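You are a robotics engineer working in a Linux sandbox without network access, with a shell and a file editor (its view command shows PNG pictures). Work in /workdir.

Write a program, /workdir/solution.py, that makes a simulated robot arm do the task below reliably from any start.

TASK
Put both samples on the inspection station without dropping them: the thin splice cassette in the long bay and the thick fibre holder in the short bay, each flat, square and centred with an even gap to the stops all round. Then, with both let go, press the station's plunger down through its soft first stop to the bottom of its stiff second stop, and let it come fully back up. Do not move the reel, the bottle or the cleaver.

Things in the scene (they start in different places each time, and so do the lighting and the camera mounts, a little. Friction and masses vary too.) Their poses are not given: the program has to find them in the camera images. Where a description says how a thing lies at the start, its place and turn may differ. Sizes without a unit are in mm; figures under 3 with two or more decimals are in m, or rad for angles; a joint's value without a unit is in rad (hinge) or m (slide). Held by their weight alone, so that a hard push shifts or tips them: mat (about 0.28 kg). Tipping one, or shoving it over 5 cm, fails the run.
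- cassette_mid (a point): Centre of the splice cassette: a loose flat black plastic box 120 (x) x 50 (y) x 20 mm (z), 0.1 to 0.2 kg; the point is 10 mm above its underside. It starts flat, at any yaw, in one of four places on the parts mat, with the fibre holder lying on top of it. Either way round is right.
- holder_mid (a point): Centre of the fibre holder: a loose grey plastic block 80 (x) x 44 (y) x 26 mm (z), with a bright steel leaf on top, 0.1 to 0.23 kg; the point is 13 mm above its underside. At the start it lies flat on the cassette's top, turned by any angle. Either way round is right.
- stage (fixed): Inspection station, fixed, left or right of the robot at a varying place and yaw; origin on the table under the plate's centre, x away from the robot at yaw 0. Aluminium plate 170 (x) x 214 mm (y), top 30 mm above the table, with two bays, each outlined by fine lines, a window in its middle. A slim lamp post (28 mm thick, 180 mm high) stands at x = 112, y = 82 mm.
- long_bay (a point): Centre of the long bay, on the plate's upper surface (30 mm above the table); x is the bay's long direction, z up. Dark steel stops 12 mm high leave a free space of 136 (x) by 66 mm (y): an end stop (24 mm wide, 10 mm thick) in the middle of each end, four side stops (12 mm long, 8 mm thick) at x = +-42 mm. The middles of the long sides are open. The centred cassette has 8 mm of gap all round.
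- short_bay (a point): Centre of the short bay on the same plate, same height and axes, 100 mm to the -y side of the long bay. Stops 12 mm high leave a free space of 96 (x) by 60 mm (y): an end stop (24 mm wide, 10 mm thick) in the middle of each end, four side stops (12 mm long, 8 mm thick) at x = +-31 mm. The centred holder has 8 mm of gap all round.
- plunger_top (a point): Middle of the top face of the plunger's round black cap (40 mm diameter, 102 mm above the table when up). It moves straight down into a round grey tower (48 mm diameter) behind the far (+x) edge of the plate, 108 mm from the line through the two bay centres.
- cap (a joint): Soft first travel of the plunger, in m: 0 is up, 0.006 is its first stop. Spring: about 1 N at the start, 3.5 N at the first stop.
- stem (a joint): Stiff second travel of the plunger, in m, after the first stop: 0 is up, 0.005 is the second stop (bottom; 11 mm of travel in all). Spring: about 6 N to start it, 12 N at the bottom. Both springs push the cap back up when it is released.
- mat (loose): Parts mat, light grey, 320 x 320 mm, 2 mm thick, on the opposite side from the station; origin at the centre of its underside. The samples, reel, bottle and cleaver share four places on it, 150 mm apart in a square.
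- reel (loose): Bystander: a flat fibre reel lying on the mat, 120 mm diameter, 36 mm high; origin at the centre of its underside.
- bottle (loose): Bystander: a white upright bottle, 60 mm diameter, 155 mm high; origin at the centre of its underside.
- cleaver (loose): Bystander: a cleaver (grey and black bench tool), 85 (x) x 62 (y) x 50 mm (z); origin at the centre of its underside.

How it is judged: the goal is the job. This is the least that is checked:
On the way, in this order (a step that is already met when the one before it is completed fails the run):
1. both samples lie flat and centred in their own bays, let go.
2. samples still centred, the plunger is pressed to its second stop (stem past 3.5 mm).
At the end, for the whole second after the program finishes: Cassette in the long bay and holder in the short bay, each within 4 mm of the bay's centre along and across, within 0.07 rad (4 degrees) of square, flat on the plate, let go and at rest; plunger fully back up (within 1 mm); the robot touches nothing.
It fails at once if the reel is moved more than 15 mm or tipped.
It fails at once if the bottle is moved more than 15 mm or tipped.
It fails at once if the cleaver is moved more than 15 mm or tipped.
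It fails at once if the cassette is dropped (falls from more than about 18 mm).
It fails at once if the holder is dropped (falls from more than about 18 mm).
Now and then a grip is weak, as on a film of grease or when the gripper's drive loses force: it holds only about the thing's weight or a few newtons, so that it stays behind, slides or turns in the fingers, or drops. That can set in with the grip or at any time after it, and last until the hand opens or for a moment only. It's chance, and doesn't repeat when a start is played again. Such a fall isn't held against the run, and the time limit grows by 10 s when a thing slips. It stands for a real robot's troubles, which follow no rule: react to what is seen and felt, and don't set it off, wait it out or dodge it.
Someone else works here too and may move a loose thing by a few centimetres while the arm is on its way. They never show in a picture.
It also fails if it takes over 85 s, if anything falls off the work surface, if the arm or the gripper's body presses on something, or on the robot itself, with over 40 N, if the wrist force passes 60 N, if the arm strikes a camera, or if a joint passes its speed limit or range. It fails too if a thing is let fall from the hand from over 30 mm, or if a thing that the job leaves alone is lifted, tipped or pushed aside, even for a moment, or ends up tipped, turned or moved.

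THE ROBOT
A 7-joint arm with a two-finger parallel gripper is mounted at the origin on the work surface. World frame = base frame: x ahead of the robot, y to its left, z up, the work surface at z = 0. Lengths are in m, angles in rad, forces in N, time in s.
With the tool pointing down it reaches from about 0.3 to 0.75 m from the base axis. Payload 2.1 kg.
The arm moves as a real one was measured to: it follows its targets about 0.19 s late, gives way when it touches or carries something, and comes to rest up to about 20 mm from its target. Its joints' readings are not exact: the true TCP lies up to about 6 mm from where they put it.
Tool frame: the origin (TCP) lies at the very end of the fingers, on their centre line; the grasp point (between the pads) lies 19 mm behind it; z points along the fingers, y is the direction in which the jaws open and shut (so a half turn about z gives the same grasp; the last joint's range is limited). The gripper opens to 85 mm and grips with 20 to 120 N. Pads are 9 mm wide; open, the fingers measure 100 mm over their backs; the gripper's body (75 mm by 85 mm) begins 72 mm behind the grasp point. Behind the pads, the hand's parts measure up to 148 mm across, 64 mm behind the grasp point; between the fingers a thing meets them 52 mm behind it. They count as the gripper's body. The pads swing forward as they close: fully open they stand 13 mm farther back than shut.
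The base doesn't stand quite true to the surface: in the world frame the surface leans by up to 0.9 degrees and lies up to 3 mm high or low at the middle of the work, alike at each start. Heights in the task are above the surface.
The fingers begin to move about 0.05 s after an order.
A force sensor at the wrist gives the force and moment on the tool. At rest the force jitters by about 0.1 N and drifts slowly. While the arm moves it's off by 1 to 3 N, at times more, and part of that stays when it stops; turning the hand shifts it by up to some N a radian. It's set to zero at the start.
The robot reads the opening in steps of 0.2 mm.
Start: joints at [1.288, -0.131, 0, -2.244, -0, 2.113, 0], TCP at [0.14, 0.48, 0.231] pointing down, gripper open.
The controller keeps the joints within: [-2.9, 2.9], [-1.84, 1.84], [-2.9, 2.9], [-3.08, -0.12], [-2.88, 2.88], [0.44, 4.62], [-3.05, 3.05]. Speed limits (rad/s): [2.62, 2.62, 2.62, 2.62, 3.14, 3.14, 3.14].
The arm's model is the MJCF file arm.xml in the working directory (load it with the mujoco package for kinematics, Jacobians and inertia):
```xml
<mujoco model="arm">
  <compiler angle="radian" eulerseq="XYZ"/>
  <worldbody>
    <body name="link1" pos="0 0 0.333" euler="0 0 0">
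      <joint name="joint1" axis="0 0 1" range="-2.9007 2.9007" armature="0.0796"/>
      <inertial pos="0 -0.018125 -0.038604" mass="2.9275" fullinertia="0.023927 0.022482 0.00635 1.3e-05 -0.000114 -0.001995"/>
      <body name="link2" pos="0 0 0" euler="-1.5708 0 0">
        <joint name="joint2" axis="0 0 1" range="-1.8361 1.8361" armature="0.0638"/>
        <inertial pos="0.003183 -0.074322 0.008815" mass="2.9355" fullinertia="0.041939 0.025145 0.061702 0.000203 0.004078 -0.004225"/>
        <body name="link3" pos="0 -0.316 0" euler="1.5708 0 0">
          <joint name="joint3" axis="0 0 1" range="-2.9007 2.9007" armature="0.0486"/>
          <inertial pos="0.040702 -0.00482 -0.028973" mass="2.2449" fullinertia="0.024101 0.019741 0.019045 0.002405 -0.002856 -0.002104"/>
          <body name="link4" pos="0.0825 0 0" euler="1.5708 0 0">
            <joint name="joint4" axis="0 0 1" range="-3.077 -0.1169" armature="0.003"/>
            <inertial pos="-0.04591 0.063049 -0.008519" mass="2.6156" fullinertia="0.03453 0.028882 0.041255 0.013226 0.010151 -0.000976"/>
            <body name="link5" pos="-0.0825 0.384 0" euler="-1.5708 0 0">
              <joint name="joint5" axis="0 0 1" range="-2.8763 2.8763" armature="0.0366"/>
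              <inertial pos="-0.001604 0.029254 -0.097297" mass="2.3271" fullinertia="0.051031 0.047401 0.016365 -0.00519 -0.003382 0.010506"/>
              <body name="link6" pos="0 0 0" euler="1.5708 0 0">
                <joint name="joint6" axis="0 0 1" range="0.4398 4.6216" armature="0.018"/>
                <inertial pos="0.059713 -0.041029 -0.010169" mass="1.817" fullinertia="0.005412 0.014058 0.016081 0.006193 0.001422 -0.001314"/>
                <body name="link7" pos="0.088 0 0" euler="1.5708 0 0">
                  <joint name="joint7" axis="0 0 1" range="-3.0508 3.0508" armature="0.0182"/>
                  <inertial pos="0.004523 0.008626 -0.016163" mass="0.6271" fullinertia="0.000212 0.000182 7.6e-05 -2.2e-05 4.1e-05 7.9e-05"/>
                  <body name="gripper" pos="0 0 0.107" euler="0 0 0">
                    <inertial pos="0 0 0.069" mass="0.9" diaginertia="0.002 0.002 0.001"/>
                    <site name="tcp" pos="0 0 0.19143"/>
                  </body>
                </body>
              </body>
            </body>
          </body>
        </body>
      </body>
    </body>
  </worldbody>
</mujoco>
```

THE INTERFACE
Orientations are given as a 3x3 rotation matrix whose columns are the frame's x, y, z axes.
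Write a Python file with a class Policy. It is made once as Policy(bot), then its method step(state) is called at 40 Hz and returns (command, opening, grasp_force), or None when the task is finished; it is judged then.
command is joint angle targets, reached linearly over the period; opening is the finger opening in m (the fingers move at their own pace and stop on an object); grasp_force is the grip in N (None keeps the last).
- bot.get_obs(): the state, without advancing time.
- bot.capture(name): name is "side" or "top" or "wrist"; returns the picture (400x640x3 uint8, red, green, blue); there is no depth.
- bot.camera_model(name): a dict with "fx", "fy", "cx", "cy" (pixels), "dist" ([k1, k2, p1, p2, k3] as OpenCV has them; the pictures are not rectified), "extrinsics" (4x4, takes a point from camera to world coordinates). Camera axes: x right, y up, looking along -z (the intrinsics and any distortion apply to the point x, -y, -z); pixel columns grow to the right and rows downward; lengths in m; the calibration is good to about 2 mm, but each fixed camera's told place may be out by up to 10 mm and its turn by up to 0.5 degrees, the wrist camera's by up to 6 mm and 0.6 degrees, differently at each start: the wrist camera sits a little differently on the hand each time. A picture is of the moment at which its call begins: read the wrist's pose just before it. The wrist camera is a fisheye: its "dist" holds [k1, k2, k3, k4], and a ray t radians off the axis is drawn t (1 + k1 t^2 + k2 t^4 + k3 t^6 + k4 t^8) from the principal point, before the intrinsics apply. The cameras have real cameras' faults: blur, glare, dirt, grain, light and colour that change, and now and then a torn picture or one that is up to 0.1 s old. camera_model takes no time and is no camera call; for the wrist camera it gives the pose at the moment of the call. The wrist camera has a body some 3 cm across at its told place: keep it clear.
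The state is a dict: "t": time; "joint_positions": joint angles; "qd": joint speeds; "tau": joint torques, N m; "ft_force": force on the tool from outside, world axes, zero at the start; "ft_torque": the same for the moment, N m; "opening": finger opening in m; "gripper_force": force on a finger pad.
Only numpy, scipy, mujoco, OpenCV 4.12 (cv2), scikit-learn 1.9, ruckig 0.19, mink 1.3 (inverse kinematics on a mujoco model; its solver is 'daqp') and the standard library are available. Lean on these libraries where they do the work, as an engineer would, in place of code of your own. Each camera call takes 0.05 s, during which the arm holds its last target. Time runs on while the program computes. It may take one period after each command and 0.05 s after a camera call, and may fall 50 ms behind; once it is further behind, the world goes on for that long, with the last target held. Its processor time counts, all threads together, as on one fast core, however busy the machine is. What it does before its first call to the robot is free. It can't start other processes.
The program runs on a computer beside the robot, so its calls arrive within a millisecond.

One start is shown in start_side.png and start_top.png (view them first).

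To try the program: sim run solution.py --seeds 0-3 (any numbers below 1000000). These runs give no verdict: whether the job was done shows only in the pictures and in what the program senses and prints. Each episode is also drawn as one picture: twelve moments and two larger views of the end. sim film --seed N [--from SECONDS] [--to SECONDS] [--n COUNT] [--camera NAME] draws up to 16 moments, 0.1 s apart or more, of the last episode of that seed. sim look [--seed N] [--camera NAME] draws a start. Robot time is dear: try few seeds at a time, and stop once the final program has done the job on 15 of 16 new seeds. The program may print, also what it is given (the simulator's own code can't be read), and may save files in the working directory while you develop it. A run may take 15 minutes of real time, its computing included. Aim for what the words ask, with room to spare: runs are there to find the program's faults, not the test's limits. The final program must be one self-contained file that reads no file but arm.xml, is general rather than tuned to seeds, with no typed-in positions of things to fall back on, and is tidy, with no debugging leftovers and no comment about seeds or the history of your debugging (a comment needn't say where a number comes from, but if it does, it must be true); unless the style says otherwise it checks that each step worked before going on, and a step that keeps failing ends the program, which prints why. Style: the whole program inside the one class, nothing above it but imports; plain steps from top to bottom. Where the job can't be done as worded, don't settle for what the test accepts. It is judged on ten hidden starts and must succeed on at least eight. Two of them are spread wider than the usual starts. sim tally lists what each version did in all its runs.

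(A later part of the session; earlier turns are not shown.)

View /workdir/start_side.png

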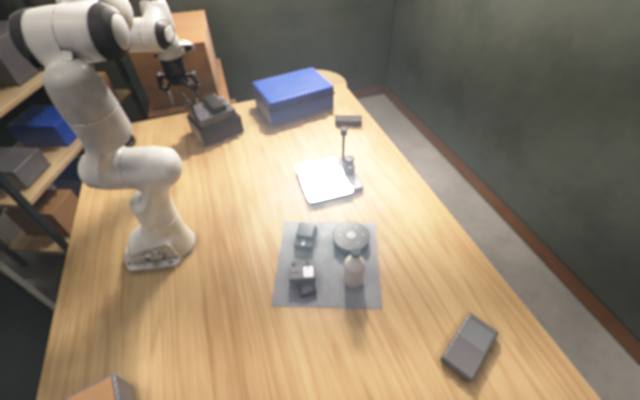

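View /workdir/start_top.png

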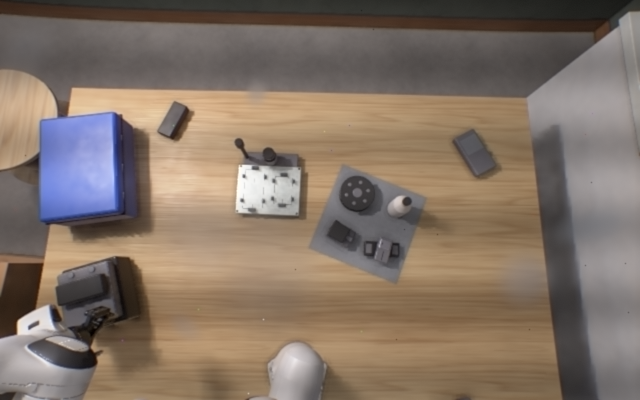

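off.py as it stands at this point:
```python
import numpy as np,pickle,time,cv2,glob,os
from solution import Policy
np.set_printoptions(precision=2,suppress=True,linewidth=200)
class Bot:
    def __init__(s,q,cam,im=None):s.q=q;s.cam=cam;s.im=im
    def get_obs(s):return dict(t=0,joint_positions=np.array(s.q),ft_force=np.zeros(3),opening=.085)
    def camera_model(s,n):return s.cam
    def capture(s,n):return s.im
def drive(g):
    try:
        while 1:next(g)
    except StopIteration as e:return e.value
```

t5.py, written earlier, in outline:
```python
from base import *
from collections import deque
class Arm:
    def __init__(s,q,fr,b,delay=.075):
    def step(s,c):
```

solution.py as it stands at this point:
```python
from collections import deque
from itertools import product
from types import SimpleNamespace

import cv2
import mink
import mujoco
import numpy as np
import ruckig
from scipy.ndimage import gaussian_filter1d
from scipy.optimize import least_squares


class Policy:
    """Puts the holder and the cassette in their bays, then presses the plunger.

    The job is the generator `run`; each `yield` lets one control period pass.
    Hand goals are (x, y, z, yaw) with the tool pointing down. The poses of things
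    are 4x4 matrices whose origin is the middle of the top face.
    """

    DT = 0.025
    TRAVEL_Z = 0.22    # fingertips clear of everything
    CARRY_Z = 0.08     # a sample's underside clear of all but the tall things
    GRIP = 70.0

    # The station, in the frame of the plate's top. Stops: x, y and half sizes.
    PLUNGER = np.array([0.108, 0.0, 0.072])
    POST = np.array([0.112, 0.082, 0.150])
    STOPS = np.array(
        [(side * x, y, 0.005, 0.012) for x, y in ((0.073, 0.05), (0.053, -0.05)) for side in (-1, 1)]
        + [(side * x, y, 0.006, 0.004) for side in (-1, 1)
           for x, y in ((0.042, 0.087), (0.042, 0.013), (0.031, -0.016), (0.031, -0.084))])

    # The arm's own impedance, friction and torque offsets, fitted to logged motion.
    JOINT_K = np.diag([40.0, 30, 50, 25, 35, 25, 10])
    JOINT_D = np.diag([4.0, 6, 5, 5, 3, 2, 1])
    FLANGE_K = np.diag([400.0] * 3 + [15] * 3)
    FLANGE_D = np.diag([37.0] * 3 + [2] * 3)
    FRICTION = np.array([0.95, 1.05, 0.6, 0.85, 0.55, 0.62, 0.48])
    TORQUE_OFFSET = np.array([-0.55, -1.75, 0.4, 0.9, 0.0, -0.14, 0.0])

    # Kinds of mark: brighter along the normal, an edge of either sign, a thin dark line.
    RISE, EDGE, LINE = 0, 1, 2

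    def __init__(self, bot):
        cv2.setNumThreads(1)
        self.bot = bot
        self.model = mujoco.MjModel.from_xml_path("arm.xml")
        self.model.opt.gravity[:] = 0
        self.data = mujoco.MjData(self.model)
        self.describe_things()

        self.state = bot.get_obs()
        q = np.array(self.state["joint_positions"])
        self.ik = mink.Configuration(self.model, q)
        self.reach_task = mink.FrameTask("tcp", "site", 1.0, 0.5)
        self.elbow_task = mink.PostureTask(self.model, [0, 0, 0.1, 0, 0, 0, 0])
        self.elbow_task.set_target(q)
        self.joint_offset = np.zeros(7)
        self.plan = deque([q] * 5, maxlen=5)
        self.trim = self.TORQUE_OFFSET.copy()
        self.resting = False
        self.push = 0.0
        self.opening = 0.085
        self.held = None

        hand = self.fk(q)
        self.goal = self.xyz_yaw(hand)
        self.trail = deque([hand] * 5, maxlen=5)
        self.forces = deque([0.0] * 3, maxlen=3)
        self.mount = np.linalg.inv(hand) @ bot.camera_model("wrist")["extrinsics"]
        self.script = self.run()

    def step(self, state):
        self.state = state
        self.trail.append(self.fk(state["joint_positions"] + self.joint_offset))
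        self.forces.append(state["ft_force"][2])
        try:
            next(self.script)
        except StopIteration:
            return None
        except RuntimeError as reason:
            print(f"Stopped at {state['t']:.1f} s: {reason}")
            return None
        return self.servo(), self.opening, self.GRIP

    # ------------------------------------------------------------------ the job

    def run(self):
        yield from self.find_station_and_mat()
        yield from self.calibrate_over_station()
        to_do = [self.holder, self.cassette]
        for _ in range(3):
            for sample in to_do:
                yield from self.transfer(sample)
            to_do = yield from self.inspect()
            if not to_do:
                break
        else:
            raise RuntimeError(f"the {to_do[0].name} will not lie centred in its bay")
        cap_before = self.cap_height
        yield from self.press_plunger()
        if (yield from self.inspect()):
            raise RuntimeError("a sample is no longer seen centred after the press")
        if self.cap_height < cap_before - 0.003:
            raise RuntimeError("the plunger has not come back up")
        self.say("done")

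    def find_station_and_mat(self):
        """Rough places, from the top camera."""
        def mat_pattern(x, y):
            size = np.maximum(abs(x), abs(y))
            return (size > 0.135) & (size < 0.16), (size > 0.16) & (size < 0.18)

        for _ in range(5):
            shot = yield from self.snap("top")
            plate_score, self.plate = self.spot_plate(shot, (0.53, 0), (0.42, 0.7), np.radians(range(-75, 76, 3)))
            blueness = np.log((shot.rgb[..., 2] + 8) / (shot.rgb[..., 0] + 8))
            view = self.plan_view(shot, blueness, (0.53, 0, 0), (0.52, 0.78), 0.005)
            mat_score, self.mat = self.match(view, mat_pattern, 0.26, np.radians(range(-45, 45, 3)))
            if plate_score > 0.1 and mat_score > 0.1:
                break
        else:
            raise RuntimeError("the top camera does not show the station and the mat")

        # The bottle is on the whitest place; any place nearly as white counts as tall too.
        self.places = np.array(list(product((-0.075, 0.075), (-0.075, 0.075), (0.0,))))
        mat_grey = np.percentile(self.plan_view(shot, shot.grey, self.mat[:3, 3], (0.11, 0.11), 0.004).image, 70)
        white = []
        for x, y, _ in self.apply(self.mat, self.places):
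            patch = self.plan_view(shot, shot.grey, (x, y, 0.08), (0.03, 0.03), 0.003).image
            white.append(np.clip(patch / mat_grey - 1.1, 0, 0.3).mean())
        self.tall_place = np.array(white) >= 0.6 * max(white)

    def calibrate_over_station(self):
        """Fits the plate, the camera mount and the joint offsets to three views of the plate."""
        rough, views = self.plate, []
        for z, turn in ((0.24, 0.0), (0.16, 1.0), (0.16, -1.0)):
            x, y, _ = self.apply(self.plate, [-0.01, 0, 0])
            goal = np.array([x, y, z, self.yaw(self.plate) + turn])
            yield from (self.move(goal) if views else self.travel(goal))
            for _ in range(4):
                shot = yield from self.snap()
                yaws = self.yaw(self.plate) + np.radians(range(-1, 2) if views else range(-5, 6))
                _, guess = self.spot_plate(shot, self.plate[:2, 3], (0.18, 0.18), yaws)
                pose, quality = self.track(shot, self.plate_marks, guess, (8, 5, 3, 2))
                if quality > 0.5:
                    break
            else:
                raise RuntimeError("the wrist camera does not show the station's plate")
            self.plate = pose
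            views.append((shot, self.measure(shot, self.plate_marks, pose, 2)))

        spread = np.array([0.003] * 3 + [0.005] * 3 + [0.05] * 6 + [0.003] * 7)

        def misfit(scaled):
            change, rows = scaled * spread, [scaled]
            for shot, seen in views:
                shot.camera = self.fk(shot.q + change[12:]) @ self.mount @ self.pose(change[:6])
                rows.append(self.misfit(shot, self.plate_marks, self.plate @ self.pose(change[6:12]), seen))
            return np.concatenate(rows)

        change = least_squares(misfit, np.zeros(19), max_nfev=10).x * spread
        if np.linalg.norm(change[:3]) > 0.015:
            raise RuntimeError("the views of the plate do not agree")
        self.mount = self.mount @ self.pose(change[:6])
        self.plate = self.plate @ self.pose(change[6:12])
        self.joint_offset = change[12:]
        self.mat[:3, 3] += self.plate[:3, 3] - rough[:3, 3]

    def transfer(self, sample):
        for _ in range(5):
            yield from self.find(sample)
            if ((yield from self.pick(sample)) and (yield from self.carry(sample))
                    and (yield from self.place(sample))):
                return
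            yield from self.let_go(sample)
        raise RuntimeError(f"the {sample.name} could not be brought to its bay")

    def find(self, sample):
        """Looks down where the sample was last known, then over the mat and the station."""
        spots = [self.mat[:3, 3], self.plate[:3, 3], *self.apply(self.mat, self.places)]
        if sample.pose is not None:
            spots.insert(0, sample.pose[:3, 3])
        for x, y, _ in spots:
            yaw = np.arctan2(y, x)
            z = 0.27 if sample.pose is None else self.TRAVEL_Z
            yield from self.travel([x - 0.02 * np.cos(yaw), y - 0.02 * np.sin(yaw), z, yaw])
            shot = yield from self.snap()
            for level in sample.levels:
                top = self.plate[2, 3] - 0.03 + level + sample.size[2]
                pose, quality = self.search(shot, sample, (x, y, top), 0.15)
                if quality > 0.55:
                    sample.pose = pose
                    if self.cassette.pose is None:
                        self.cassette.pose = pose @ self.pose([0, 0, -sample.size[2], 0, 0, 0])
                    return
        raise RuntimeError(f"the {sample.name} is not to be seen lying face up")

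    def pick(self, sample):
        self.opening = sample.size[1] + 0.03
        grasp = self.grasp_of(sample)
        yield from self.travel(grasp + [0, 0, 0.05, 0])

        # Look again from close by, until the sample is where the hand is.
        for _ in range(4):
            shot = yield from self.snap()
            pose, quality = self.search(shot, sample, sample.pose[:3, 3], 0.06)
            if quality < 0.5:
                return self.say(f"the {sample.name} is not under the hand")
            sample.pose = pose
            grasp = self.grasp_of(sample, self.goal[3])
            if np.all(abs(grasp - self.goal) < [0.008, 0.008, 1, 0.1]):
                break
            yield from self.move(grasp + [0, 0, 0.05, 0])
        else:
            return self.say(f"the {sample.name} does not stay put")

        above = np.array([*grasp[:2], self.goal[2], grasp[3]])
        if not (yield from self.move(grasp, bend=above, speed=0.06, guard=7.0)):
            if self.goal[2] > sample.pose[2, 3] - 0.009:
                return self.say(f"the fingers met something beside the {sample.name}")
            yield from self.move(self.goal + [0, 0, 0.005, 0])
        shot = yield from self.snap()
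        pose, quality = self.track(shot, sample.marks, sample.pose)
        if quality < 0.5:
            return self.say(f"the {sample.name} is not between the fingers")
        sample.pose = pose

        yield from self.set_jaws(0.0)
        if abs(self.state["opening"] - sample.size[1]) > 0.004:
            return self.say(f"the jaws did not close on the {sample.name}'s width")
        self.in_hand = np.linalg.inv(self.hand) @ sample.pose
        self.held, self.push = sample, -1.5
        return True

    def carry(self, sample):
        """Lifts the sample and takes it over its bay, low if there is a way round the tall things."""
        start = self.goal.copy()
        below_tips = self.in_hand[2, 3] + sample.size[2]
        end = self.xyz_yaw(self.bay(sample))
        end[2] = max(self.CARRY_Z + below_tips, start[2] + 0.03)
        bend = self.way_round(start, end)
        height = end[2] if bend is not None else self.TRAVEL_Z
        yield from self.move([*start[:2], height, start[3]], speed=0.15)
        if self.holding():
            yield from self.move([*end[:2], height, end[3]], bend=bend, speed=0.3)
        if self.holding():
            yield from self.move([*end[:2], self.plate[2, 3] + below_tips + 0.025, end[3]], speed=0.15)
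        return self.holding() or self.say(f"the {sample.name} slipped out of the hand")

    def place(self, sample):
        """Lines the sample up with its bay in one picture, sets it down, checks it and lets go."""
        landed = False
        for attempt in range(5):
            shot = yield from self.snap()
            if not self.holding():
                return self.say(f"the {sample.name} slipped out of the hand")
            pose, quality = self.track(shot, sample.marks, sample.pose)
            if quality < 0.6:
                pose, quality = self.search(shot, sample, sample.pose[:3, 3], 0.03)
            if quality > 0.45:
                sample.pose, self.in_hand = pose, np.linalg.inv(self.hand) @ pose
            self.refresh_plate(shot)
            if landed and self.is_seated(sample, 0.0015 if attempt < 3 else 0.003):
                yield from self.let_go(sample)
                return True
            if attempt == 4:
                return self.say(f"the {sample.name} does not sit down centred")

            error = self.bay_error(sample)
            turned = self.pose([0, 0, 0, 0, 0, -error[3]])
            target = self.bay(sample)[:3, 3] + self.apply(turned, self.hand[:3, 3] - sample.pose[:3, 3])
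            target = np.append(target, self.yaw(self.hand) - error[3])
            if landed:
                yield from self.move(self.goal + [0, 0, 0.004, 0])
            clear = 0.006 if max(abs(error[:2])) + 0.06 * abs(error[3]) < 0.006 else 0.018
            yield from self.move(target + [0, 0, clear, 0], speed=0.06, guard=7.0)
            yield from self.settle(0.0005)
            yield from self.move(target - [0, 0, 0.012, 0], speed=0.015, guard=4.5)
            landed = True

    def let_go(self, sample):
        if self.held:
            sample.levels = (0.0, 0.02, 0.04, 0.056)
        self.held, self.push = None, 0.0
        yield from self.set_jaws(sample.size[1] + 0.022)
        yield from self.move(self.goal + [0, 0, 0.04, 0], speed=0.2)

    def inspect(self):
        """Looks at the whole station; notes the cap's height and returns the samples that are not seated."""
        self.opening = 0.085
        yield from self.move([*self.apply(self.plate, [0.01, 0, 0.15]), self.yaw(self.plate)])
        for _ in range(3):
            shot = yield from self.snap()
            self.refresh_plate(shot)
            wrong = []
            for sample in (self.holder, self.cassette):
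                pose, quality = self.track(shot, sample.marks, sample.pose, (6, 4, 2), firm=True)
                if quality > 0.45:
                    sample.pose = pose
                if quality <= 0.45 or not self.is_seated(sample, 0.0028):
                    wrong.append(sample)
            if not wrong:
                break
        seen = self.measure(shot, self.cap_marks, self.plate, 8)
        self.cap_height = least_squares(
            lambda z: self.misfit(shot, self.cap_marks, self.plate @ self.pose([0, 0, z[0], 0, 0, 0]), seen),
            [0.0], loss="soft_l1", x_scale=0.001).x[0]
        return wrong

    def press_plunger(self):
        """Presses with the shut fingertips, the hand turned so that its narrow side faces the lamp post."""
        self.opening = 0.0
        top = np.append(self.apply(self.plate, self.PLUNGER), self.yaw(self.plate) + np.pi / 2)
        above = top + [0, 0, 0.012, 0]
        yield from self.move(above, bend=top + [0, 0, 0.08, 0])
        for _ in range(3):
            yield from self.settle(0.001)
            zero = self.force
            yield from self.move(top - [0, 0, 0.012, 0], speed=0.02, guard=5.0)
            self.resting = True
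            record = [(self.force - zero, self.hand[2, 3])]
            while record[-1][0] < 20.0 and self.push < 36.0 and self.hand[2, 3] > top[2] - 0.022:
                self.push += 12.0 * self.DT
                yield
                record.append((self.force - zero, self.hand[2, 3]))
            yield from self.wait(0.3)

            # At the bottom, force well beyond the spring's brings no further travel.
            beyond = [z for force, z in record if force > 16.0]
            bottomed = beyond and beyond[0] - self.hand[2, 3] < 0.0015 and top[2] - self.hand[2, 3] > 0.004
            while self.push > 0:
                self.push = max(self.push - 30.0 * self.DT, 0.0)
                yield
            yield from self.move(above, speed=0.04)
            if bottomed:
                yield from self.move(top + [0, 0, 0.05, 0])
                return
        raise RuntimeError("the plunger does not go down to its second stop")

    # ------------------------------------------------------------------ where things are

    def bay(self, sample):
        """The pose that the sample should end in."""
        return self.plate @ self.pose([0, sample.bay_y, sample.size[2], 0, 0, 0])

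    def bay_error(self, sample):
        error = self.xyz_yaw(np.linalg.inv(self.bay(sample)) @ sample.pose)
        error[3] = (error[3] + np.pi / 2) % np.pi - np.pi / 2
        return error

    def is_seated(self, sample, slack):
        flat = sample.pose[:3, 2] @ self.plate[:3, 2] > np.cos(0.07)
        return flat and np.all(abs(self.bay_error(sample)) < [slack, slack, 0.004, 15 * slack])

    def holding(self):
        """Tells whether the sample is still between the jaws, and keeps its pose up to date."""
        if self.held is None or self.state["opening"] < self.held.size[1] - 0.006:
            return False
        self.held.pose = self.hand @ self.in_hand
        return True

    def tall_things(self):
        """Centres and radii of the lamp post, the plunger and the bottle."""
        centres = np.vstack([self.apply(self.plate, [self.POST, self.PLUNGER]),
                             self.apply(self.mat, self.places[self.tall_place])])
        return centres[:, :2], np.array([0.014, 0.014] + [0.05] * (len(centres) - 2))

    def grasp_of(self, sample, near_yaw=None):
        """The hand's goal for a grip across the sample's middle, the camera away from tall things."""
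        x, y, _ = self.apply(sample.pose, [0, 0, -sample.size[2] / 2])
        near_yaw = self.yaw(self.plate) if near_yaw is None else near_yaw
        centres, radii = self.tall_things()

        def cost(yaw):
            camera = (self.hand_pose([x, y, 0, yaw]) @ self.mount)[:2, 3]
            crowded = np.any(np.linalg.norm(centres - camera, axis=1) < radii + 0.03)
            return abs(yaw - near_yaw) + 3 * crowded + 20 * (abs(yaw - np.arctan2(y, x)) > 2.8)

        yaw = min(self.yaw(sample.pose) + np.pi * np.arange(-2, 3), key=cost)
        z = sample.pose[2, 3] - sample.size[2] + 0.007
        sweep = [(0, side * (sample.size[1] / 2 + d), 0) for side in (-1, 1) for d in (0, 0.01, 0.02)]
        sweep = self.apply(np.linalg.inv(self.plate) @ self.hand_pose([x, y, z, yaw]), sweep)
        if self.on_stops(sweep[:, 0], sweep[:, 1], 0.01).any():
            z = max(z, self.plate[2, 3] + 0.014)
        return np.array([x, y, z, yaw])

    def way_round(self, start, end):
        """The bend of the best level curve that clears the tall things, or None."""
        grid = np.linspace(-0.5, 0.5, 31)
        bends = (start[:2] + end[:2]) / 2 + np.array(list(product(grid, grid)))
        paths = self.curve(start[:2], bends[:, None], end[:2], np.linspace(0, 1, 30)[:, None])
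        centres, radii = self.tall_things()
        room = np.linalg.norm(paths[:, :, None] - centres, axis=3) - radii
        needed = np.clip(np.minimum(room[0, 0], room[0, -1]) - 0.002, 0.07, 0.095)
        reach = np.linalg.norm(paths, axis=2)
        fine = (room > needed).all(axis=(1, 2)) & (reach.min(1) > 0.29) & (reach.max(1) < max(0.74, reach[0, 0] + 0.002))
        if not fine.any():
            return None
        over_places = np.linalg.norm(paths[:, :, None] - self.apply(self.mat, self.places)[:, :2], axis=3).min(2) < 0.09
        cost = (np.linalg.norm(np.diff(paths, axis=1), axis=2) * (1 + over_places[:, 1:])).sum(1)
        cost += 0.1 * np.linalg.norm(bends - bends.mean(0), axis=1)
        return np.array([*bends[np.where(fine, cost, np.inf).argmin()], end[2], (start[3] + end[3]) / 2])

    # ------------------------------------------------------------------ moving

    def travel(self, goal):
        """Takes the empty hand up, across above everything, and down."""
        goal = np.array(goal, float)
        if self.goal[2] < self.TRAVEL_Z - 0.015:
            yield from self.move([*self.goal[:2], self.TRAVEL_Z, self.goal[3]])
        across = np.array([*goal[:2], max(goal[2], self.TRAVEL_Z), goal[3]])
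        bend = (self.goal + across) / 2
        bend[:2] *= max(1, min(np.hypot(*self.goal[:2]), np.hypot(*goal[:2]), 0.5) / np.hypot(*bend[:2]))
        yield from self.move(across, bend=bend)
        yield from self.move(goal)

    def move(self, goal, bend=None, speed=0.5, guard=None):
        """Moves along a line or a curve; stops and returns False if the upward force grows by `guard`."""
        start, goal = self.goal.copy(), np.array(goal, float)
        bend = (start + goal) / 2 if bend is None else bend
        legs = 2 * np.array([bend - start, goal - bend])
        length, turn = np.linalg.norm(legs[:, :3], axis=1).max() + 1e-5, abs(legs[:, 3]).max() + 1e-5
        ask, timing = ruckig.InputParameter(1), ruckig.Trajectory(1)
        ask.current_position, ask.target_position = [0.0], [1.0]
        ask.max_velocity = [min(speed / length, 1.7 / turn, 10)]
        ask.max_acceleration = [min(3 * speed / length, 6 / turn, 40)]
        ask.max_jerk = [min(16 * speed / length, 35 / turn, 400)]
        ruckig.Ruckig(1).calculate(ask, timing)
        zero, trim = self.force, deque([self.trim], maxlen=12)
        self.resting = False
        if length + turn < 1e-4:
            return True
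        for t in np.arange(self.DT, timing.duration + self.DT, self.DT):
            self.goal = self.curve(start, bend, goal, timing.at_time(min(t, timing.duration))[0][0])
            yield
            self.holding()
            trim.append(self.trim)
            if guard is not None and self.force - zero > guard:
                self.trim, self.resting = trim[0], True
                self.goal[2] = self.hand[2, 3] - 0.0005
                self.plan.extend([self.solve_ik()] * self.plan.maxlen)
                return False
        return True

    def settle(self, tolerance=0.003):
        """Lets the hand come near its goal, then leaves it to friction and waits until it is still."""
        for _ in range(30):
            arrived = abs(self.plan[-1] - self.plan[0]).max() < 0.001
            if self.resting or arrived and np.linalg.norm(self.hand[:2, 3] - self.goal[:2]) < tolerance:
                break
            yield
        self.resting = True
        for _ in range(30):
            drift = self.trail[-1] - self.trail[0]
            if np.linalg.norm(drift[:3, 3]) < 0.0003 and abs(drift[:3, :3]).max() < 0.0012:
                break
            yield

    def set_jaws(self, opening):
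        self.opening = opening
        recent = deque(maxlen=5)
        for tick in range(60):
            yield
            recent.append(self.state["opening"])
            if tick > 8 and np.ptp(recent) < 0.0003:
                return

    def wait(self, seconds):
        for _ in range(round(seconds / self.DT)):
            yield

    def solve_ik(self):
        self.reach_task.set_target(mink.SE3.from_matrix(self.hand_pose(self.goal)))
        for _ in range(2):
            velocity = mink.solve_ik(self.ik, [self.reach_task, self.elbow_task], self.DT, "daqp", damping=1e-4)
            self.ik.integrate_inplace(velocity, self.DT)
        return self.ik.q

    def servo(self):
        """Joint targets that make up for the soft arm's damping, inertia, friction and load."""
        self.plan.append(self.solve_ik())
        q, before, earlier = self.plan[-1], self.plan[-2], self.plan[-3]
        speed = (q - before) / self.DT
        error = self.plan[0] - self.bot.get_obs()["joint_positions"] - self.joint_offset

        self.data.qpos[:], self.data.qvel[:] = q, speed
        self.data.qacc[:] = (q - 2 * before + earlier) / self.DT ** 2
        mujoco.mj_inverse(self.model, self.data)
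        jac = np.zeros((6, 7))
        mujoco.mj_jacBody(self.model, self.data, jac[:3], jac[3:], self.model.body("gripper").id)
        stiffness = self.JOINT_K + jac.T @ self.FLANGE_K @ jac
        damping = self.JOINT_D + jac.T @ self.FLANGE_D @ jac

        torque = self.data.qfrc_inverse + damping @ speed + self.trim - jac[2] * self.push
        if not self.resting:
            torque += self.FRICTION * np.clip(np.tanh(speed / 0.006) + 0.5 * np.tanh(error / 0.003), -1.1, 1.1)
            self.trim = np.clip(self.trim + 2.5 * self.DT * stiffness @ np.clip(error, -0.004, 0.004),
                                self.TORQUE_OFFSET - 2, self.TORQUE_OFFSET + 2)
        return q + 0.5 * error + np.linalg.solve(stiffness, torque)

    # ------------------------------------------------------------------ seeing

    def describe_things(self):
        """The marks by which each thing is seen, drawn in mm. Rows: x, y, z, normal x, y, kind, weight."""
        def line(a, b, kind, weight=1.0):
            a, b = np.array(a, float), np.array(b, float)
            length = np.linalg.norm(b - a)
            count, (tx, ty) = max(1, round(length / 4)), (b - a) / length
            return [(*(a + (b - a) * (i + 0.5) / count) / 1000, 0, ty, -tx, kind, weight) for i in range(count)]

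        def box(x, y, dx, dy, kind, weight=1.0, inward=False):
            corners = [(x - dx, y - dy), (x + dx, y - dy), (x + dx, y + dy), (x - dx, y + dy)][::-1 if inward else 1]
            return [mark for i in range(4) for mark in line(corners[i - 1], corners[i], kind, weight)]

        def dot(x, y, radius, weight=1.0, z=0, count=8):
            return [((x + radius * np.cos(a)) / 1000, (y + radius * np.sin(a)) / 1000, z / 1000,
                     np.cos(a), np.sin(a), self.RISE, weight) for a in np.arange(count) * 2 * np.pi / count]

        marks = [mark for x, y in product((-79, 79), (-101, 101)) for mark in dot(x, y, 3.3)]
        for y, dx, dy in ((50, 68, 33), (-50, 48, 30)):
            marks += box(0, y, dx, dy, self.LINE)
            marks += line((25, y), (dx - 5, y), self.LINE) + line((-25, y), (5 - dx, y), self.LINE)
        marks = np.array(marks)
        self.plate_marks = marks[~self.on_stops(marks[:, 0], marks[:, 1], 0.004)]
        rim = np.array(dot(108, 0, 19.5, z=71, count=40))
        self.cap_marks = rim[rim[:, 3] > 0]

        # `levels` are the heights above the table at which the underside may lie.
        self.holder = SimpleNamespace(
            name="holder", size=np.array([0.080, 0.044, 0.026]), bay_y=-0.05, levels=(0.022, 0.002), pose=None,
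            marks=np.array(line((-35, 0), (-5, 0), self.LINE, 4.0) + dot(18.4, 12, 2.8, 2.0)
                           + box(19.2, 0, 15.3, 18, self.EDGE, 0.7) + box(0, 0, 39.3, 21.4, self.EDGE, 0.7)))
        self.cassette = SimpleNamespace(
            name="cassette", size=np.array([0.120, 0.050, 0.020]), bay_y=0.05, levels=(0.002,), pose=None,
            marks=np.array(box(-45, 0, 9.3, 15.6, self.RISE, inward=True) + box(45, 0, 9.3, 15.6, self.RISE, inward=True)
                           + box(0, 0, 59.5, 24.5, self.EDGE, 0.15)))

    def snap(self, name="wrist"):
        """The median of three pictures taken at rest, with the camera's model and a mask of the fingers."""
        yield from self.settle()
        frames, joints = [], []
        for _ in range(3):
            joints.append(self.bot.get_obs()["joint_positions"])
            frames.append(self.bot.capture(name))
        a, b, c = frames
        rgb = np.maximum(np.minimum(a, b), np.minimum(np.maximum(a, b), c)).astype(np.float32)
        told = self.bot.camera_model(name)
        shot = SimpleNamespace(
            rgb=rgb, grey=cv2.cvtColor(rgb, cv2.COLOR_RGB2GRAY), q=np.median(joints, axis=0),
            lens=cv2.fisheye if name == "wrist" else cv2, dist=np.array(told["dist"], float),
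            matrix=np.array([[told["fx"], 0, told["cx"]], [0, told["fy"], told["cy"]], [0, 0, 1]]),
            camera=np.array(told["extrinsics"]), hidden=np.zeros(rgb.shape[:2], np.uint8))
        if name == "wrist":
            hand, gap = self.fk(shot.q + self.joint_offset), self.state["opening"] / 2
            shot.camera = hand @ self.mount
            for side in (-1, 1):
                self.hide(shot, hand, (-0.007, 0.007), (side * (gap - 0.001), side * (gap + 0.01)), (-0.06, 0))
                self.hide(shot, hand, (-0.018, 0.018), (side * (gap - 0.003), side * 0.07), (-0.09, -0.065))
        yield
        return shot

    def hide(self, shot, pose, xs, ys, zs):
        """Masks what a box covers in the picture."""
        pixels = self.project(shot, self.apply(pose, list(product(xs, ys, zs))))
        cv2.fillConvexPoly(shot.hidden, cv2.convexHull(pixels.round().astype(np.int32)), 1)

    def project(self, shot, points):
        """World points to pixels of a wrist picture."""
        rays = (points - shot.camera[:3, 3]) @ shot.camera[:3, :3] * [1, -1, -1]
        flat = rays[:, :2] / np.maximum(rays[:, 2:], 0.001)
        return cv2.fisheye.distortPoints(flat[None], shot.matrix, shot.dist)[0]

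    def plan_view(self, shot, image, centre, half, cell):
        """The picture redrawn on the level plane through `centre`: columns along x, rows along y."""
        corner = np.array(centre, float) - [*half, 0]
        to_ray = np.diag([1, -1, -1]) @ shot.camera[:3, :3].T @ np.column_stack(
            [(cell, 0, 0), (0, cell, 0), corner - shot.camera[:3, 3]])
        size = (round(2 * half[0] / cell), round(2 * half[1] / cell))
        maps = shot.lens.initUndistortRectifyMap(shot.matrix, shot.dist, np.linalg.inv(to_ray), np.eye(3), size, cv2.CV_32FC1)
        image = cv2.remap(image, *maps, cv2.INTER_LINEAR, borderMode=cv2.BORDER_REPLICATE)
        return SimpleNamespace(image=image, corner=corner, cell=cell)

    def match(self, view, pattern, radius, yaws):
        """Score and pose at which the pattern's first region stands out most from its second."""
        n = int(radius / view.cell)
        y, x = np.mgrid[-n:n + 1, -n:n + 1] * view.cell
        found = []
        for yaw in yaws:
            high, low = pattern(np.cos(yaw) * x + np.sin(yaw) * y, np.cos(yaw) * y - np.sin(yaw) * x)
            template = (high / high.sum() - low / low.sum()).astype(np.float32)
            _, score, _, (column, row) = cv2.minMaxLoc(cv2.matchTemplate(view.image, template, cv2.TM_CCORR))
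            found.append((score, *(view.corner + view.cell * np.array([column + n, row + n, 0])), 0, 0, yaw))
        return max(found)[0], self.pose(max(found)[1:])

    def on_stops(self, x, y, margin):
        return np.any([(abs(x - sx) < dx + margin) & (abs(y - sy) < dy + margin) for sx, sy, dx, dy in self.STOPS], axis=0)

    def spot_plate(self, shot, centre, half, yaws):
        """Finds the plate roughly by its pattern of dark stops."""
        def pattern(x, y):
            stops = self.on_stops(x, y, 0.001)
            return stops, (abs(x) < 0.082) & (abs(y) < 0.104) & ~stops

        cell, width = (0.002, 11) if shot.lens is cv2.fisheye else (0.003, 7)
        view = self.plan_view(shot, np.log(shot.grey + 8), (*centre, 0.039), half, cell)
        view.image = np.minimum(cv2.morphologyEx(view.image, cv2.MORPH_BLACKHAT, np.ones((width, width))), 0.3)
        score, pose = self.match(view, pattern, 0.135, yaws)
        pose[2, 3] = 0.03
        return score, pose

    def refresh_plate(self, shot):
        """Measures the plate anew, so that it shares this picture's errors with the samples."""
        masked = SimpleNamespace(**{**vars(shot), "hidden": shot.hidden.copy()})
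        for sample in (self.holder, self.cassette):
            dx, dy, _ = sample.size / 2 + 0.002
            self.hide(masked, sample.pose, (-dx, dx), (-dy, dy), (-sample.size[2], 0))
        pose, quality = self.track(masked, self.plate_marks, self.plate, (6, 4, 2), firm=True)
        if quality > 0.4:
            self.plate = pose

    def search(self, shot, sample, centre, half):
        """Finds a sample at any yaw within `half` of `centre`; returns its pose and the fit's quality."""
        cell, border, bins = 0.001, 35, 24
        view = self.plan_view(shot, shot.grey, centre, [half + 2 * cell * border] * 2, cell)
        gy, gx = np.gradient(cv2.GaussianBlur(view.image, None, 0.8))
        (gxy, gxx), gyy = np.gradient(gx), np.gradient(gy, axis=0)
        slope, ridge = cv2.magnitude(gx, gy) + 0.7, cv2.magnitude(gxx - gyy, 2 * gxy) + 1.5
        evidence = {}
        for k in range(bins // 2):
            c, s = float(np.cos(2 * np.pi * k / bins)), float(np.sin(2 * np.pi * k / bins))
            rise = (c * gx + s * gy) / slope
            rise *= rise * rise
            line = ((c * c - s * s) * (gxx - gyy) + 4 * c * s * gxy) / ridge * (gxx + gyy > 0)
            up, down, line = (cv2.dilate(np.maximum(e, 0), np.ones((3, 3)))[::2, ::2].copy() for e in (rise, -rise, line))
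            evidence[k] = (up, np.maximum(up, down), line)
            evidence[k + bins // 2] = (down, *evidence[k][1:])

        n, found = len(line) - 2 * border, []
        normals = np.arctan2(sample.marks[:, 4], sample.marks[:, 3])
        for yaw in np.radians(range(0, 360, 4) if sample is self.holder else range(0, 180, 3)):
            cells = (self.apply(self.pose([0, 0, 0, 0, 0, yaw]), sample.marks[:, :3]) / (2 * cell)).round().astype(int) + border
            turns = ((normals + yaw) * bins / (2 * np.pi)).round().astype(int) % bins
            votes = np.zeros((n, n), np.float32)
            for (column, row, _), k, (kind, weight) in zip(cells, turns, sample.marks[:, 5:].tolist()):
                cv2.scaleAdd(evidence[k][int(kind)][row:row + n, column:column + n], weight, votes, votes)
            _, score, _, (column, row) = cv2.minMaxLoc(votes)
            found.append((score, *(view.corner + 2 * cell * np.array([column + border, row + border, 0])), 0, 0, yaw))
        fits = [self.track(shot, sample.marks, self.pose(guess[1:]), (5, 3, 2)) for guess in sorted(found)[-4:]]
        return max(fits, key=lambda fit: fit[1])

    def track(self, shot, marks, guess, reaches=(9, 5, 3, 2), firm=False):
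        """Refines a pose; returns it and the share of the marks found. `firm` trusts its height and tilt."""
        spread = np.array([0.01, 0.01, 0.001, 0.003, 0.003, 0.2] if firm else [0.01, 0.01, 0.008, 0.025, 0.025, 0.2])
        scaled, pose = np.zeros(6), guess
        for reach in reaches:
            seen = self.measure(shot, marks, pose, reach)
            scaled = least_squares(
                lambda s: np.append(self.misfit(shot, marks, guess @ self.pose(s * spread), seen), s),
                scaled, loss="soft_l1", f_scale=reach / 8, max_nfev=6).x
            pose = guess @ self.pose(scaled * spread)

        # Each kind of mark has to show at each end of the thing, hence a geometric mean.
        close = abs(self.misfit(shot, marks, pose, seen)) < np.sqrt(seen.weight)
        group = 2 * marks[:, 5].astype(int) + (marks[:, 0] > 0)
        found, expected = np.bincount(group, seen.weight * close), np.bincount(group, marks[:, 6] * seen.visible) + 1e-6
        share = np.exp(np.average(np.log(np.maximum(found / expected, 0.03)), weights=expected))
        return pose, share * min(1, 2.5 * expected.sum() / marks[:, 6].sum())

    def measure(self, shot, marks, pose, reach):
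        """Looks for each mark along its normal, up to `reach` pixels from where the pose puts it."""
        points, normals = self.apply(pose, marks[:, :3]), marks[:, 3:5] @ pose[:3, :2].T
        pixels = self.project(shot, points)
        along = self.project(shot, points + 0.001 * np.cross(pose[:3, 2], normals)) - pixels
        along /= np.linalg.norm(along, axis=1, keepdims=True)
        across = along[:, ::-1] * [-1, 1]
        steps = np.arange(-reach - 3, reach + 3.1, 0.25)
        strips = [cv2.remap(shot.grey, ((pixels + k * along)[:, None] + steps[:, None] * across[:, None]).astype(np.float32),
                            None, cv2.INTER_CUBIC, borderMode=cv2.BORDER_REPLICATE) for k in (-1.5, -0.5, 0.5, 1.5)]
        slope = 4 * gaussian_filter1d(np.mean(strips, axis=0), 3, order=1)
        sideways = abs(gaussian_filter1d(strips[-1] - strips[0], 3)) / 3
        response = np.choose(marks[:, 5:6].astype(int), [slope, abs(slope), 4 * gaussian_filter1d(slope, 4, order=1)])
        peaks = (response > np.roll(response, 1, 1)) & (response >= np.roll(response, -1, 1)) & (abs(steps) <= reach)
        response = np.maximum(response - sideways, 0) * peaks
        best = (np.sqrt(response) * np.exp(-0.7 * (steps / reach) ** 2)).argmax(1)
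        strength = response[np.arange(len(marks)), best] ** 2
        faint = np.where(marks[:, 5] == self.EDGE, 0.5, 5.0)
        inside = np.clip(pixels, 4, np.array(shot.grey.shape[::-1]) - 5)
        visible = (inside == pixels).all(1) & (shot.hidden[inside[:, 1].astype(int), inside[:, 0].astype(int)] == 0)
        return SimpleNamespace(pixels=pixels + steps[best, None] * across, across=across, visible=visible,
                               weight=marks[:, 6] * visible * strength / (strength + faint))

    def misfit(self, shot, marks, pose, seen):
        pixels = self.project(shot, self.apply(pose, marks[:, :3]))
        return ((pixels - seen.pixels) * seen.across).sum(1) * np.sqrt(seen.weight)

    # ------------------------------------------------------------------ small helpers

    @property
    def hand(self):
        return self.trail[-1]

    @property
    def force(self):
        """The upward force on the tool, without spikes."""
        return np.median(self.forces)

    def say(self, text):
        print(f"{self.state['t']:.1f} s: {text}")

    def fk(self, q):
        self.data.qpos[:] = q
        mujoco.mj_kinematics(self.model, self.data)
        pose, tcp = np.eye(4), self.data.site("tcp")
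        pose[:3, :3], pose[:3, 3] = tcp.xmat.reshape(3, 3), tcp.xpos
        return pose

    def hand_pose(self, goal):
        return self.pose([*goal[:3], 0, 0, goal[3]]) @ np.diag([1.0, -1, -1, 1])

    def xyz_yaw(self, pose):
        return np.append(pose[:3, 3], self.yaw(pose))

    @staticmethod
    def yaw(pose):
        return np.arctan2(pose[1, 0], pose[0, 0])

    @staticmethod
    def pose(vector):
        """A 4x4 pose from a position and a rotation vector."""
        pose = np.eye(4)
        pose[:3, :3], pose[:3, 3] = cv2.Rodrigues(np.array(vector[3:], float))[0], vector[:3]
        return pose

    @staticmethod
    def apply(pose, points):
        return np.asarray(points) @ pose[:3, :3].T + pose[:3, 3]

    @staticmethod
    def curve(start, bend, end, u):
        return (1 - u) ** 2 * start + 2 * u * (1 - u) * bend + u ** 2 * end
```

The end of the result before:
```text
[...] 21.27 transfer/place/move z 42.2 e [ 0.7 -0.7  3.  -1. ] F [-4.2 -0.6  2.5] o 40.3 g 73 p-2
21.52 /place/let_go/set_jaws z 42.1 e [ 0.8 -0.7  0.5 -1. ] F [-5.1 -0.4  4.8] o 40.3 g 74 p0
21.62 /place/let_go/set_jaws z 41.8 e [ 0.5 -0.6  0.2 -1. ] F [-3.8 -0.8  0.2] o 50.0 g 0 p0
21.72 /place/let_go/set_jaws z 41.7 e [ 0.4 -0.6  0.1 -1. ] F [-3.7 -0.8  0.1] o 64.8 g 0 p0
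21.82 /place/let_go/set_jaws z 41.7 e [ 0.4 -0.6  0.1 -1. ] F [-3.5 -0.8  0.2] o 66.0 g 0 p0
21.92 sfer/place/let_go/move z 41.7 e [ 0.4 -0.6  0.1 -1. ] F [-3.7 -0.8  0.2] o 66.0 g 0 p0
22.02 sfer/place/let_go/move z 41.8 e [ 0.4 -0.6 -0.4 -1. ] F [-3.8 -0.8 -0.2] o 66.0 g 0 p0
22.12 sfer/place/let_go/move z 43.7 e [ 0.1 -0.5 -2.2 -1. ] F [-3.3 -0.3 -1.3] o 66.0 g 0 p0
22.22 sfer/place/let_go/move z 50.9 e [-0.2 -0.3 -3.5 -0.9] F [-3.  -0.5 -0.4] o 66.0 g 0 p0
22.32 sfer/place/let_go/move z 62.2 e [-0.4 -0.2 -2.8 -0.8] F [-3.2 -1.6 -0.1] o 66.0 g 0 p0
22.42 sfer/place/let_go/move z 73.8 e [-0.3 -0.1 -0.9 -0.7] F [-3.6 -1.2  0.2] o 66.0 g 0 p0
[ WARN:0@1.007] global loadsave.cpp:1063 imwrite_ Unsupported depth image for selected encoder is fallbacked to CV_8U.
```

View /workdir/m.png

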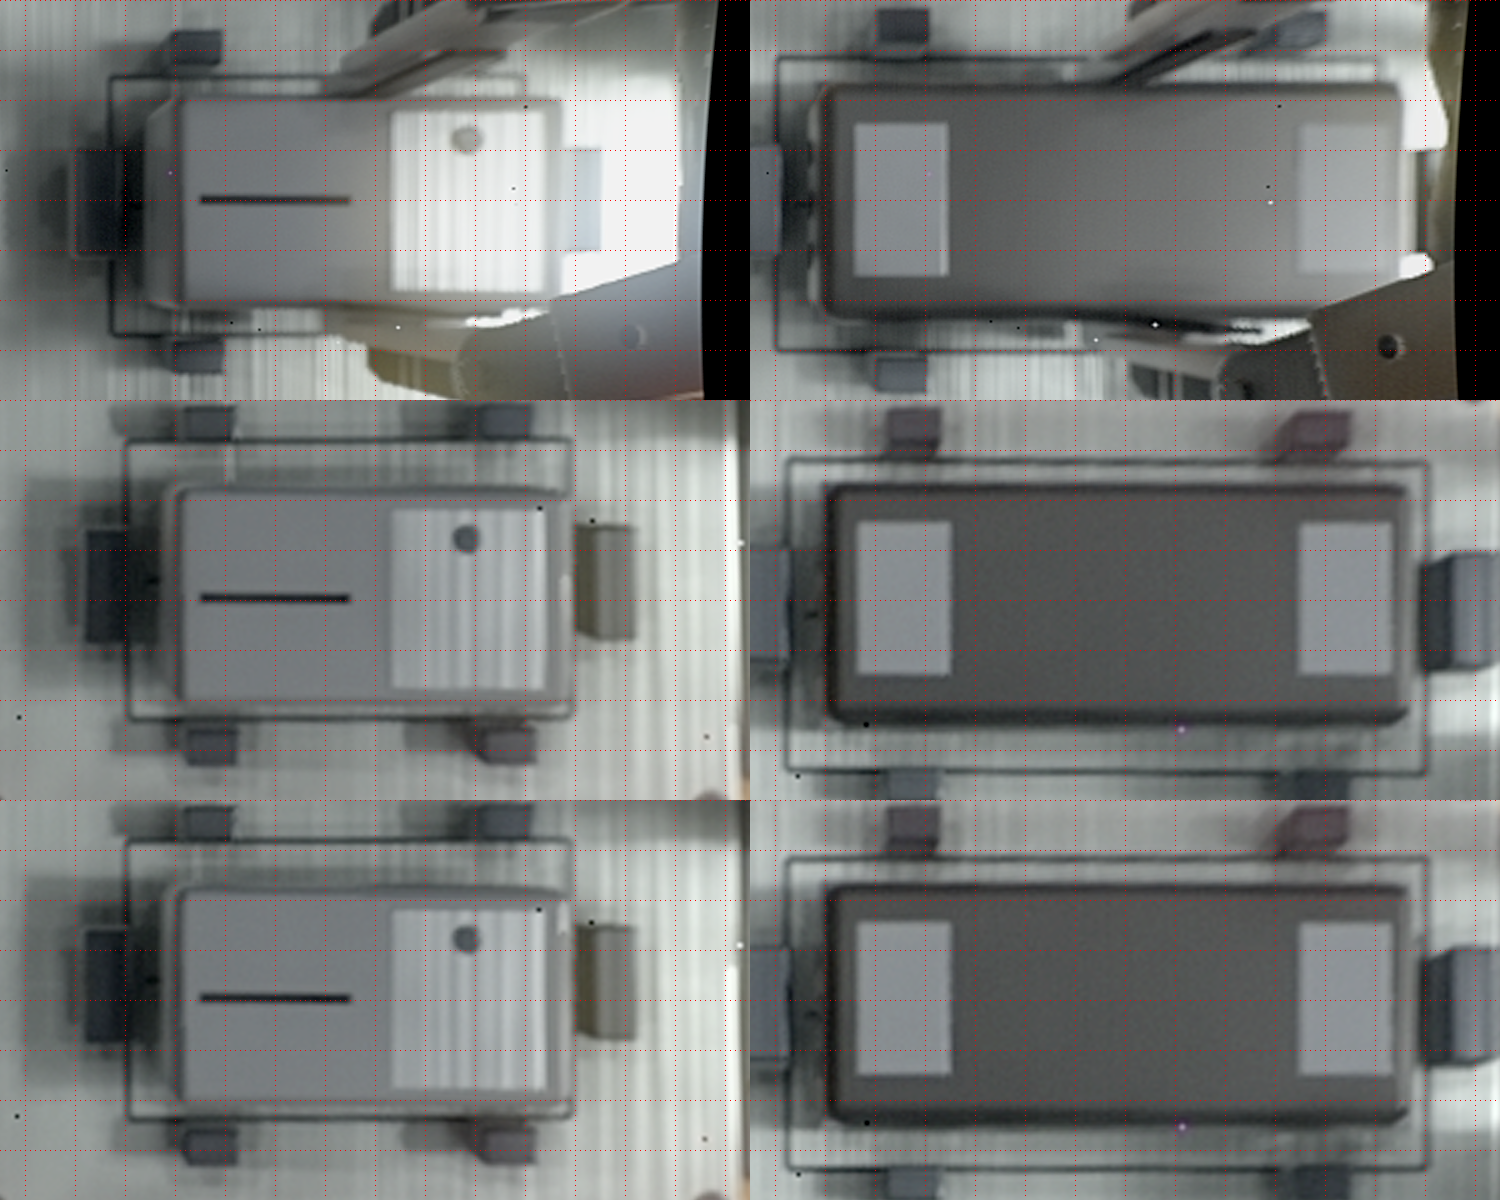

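```bash
cd /workdir; cat > ed.py <<'E'
def ed(*pairs):
    s=open('solution.py').read()
    for a,b in pairs:
        if isinstance(a,tuple):
            i=s.index(a[0]);j=s.index(a[1],i);s=s[:i]+b+s[j:]
        else:
            assert s.count(a)==1,(s.count(a),a);s=s.replace(a,b)
    open('solution.py','w').write(s)
E
python - <<'E'
from ed import ed
ed((("        self.holder = SimpleNamespace(","    def snap("),'''        groove = line((-35, 0), (-5, 0), self.LINE, 4.0)
        groove += line((-35, 1), (-35, -1), self.RISE, 3.0) + line((-5, -1), (-5, 1), self.RISE, 3.0)
        leaf = box(18.8, 0, 15, 17.8, self.EDGE) + dot(18.5, 12, 2.8, 2.0)
        self.holder = SimpleNamespace(
            name="holder", size=np.array([0.080, 0.044, 0.026]), bay_y=-0.05, levels=(0.022, 0.002), pose=None,
            marks=np.array(groove + leaf + box(0, 0, 38.8, 21.4, self.EDGE, 0.25)))
        labels = box(-44.2, 0, 9.1, 15.15, self.RISE, inward=True) + box(44.2, 0, 9.1, 15.15, self.RISE, inward=True)
        self.cassette = SimpleNamespace(
            name="cassette", size=np.array([0.120, 0.050, 0.020]), bay_y=0.05, levels=(0.002,), pose=None,
            marks=np.array(labels + box(0, 0, 58.8, 24.2, self.EDGE, 0.08)))

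'''),
('''        if abs(self.state["opening"] - sample.size[1]) > 0.004:''','''        if not -0.008 < self.state["opening"] - sample.size[1] < 0.004:'''),
("self.held.size[1] - 0.006","self.held.size[1] - 0.01"),
('''        above = np.array([*grasp[:2], self.goal[2], grasp[3]])
''',''),("move(grasp, bend=above, speed","move(grasp, speed"),
("deque([q] * 5, maxlen=5)","deque([q] * 6, maxlen=6)"),
('''        q, before, earlier = self.plan[-1], self.plan[-2], self.plan[-3]
        speed = (q - before) / self.DT
''','''        before, q, after = self.plan[-3], self.plan[-2], self.plan[-1]
        speed = (after - before) / (2 * self.DT)
'''),("(q - 2 * before + earlier)","(after - 2 * q + before)"),
("[0.95, 1.05, 0.6,","[1.1, 1.05, 0.6,"),
('''                pose, quality = self.track(shot, sample.marks, sample.pose, (6, 4, 2), firm=True)
''','''                x, y, _, yaw = self.xyz_yaw(np.linalg.inv(self.bay(sample)) @ sample.pose)
                pose, quality = self.track(shot, sample.marks, self.bay(sample) @ self.pose([x, y, 0, 0, 0, yaw]), firm=True)
'''))
E
cat > t11.py <<'E'
from off import *
from t5 import Arm
import itertools,multiprocessing as mp
src=open('solution.py').read()
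def ev(P):
    s=src.replace("0.5 * np.tanh(error / 0.003)","%g*np.tanh(error/%g)"%P[:2]).replace("2.5 * self.DT","%g*self.DT"%P[2]).replace("q + 0.5 * error","q+%g*error"%P[3]);ns={};exec(s,ns);R=[];M=[];TT=0
    for sd in range(3):
        r=np.random.default_rng(sd);a=Arm(np.array([0,0,0,-2.2,0,2.2,0.]),np.array([1.35,1.24,.8,1.02,.7,.75,.56])*r.uniform(.85,1.15,7),np.array([-.55,-1.75,.4,.9,0,-.14,0])+r.normal(0,.15,7));b=Bot(a.d.qpos,dict(extrinsics=np.eye(4)));p=ns['Policy'](b)
        def sc():
            for _ in range(3):
                g=np.array([r.uniform(.4,.65),r.uniform(-.3,.3),.22,r.uniform(-1,1)]);yield from p.move(g);g[2]=.07;yield from p.move(g,speed=.3);yield from p.settle();g+=[*r.normal(0,.002,2),-.02,r.normal(0,.01)]
                yield from p.move(g,speed=.06);yield from p.settle(.0007);yield from p.move(g-[0,0,.006,0],speed=.015);R.append((p.xyz_yaw(p.hand)-p.goal)[[0,1,3]])
        p.script=sc()
        while (u:=p.step(b.get_obs())):M.append(np.linalg.norm(p.fk(p.plan[0])[:3,3]-p.hand[:3,3]));a.step(u[0])
    return P,np.sqrt(np.mean(np.square(R),0))*1e3,np.array([np.mean(M),np.max(M)])*1e3,len(M)/360
with mp.Pool(4) as pool:
    for r in pool.map(ev,[(*a,b,c) for a in((.5,.003),(.5,.0015),(.75,.003),(.75,.0015)) for b in(1,2.5) for c in(0,.4)]):print(*r)
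E
OMP_NUM_THREADS=1 python t11.py
```

```text
(0.5, 0.003, 1, 0) [0.75 0.65 1.18] [1.24 4.48] 4.586111111111111
(0.5, 0.003, 1, 0.4) [0.33 0.65 1.63] [1.02 4.  ] 4.536111111111111
(0.5, 0.003, 2.5, 0) [0.23 0.4  2.18] [1.2  7.46] 4.533333333333333
(0.5, 0.003, 2.5, 0.4) [0.37 0.27 2.04] [1.02 5.9 ] 4.475
(0.5, 0.0015, 1, 0) [0.85 0.73 1.29] [1.26 4.82] 4.602777777777778
(0.5, 0.0015, 1, 0.4) [0.24 0.52 1.27] [1.06 3.71] 4.566666666666666
(0.5, 0.0015, 2.5, 0) [0.31 0.3  2.18] [1.27 7.1 ] 4.647222222222222
(0.5, 0.0015, 2.5, 0.4) [0.3  0.28 0.98] [1.21 4.67] 4.588888888888889
(0.75, 0.003, 1, 0) [0.81 0.66 1.29] [1.25 4.77] 4.605555555555555
(0.75, 0.003, 1, 0.4) [0.24 0.55 1.36] [1.05 3.61] 4.558333333333334
(0.75, 0.003, 2.5, 0) [0.36 0.5  2.24] [1.3  6.92] 4.469444444444444
(0.75, 0.003, 2.5, 0.4) [0.35 0.3  1.28] [1.1  4.35] 4.541666666666667
(0.75, 0.0015, 1, 0) [0.79 0.63 1.17] [1.38 5.22] 4.563888888888889
(0.75, 0.0015, 1, 0.4) [0.3  0.5  1.14] [1.22 3.84] 4.655555555555556
(0.75, 0.0015, 2.5, 0) [0.43 0.27 1.29] [1.32 6.27] 4.622222222222222
(0.75, 0.0015, 2.5, 0.4) [0.28 0.32 0.87] [1.34 4.02] 4.602777777777778
```

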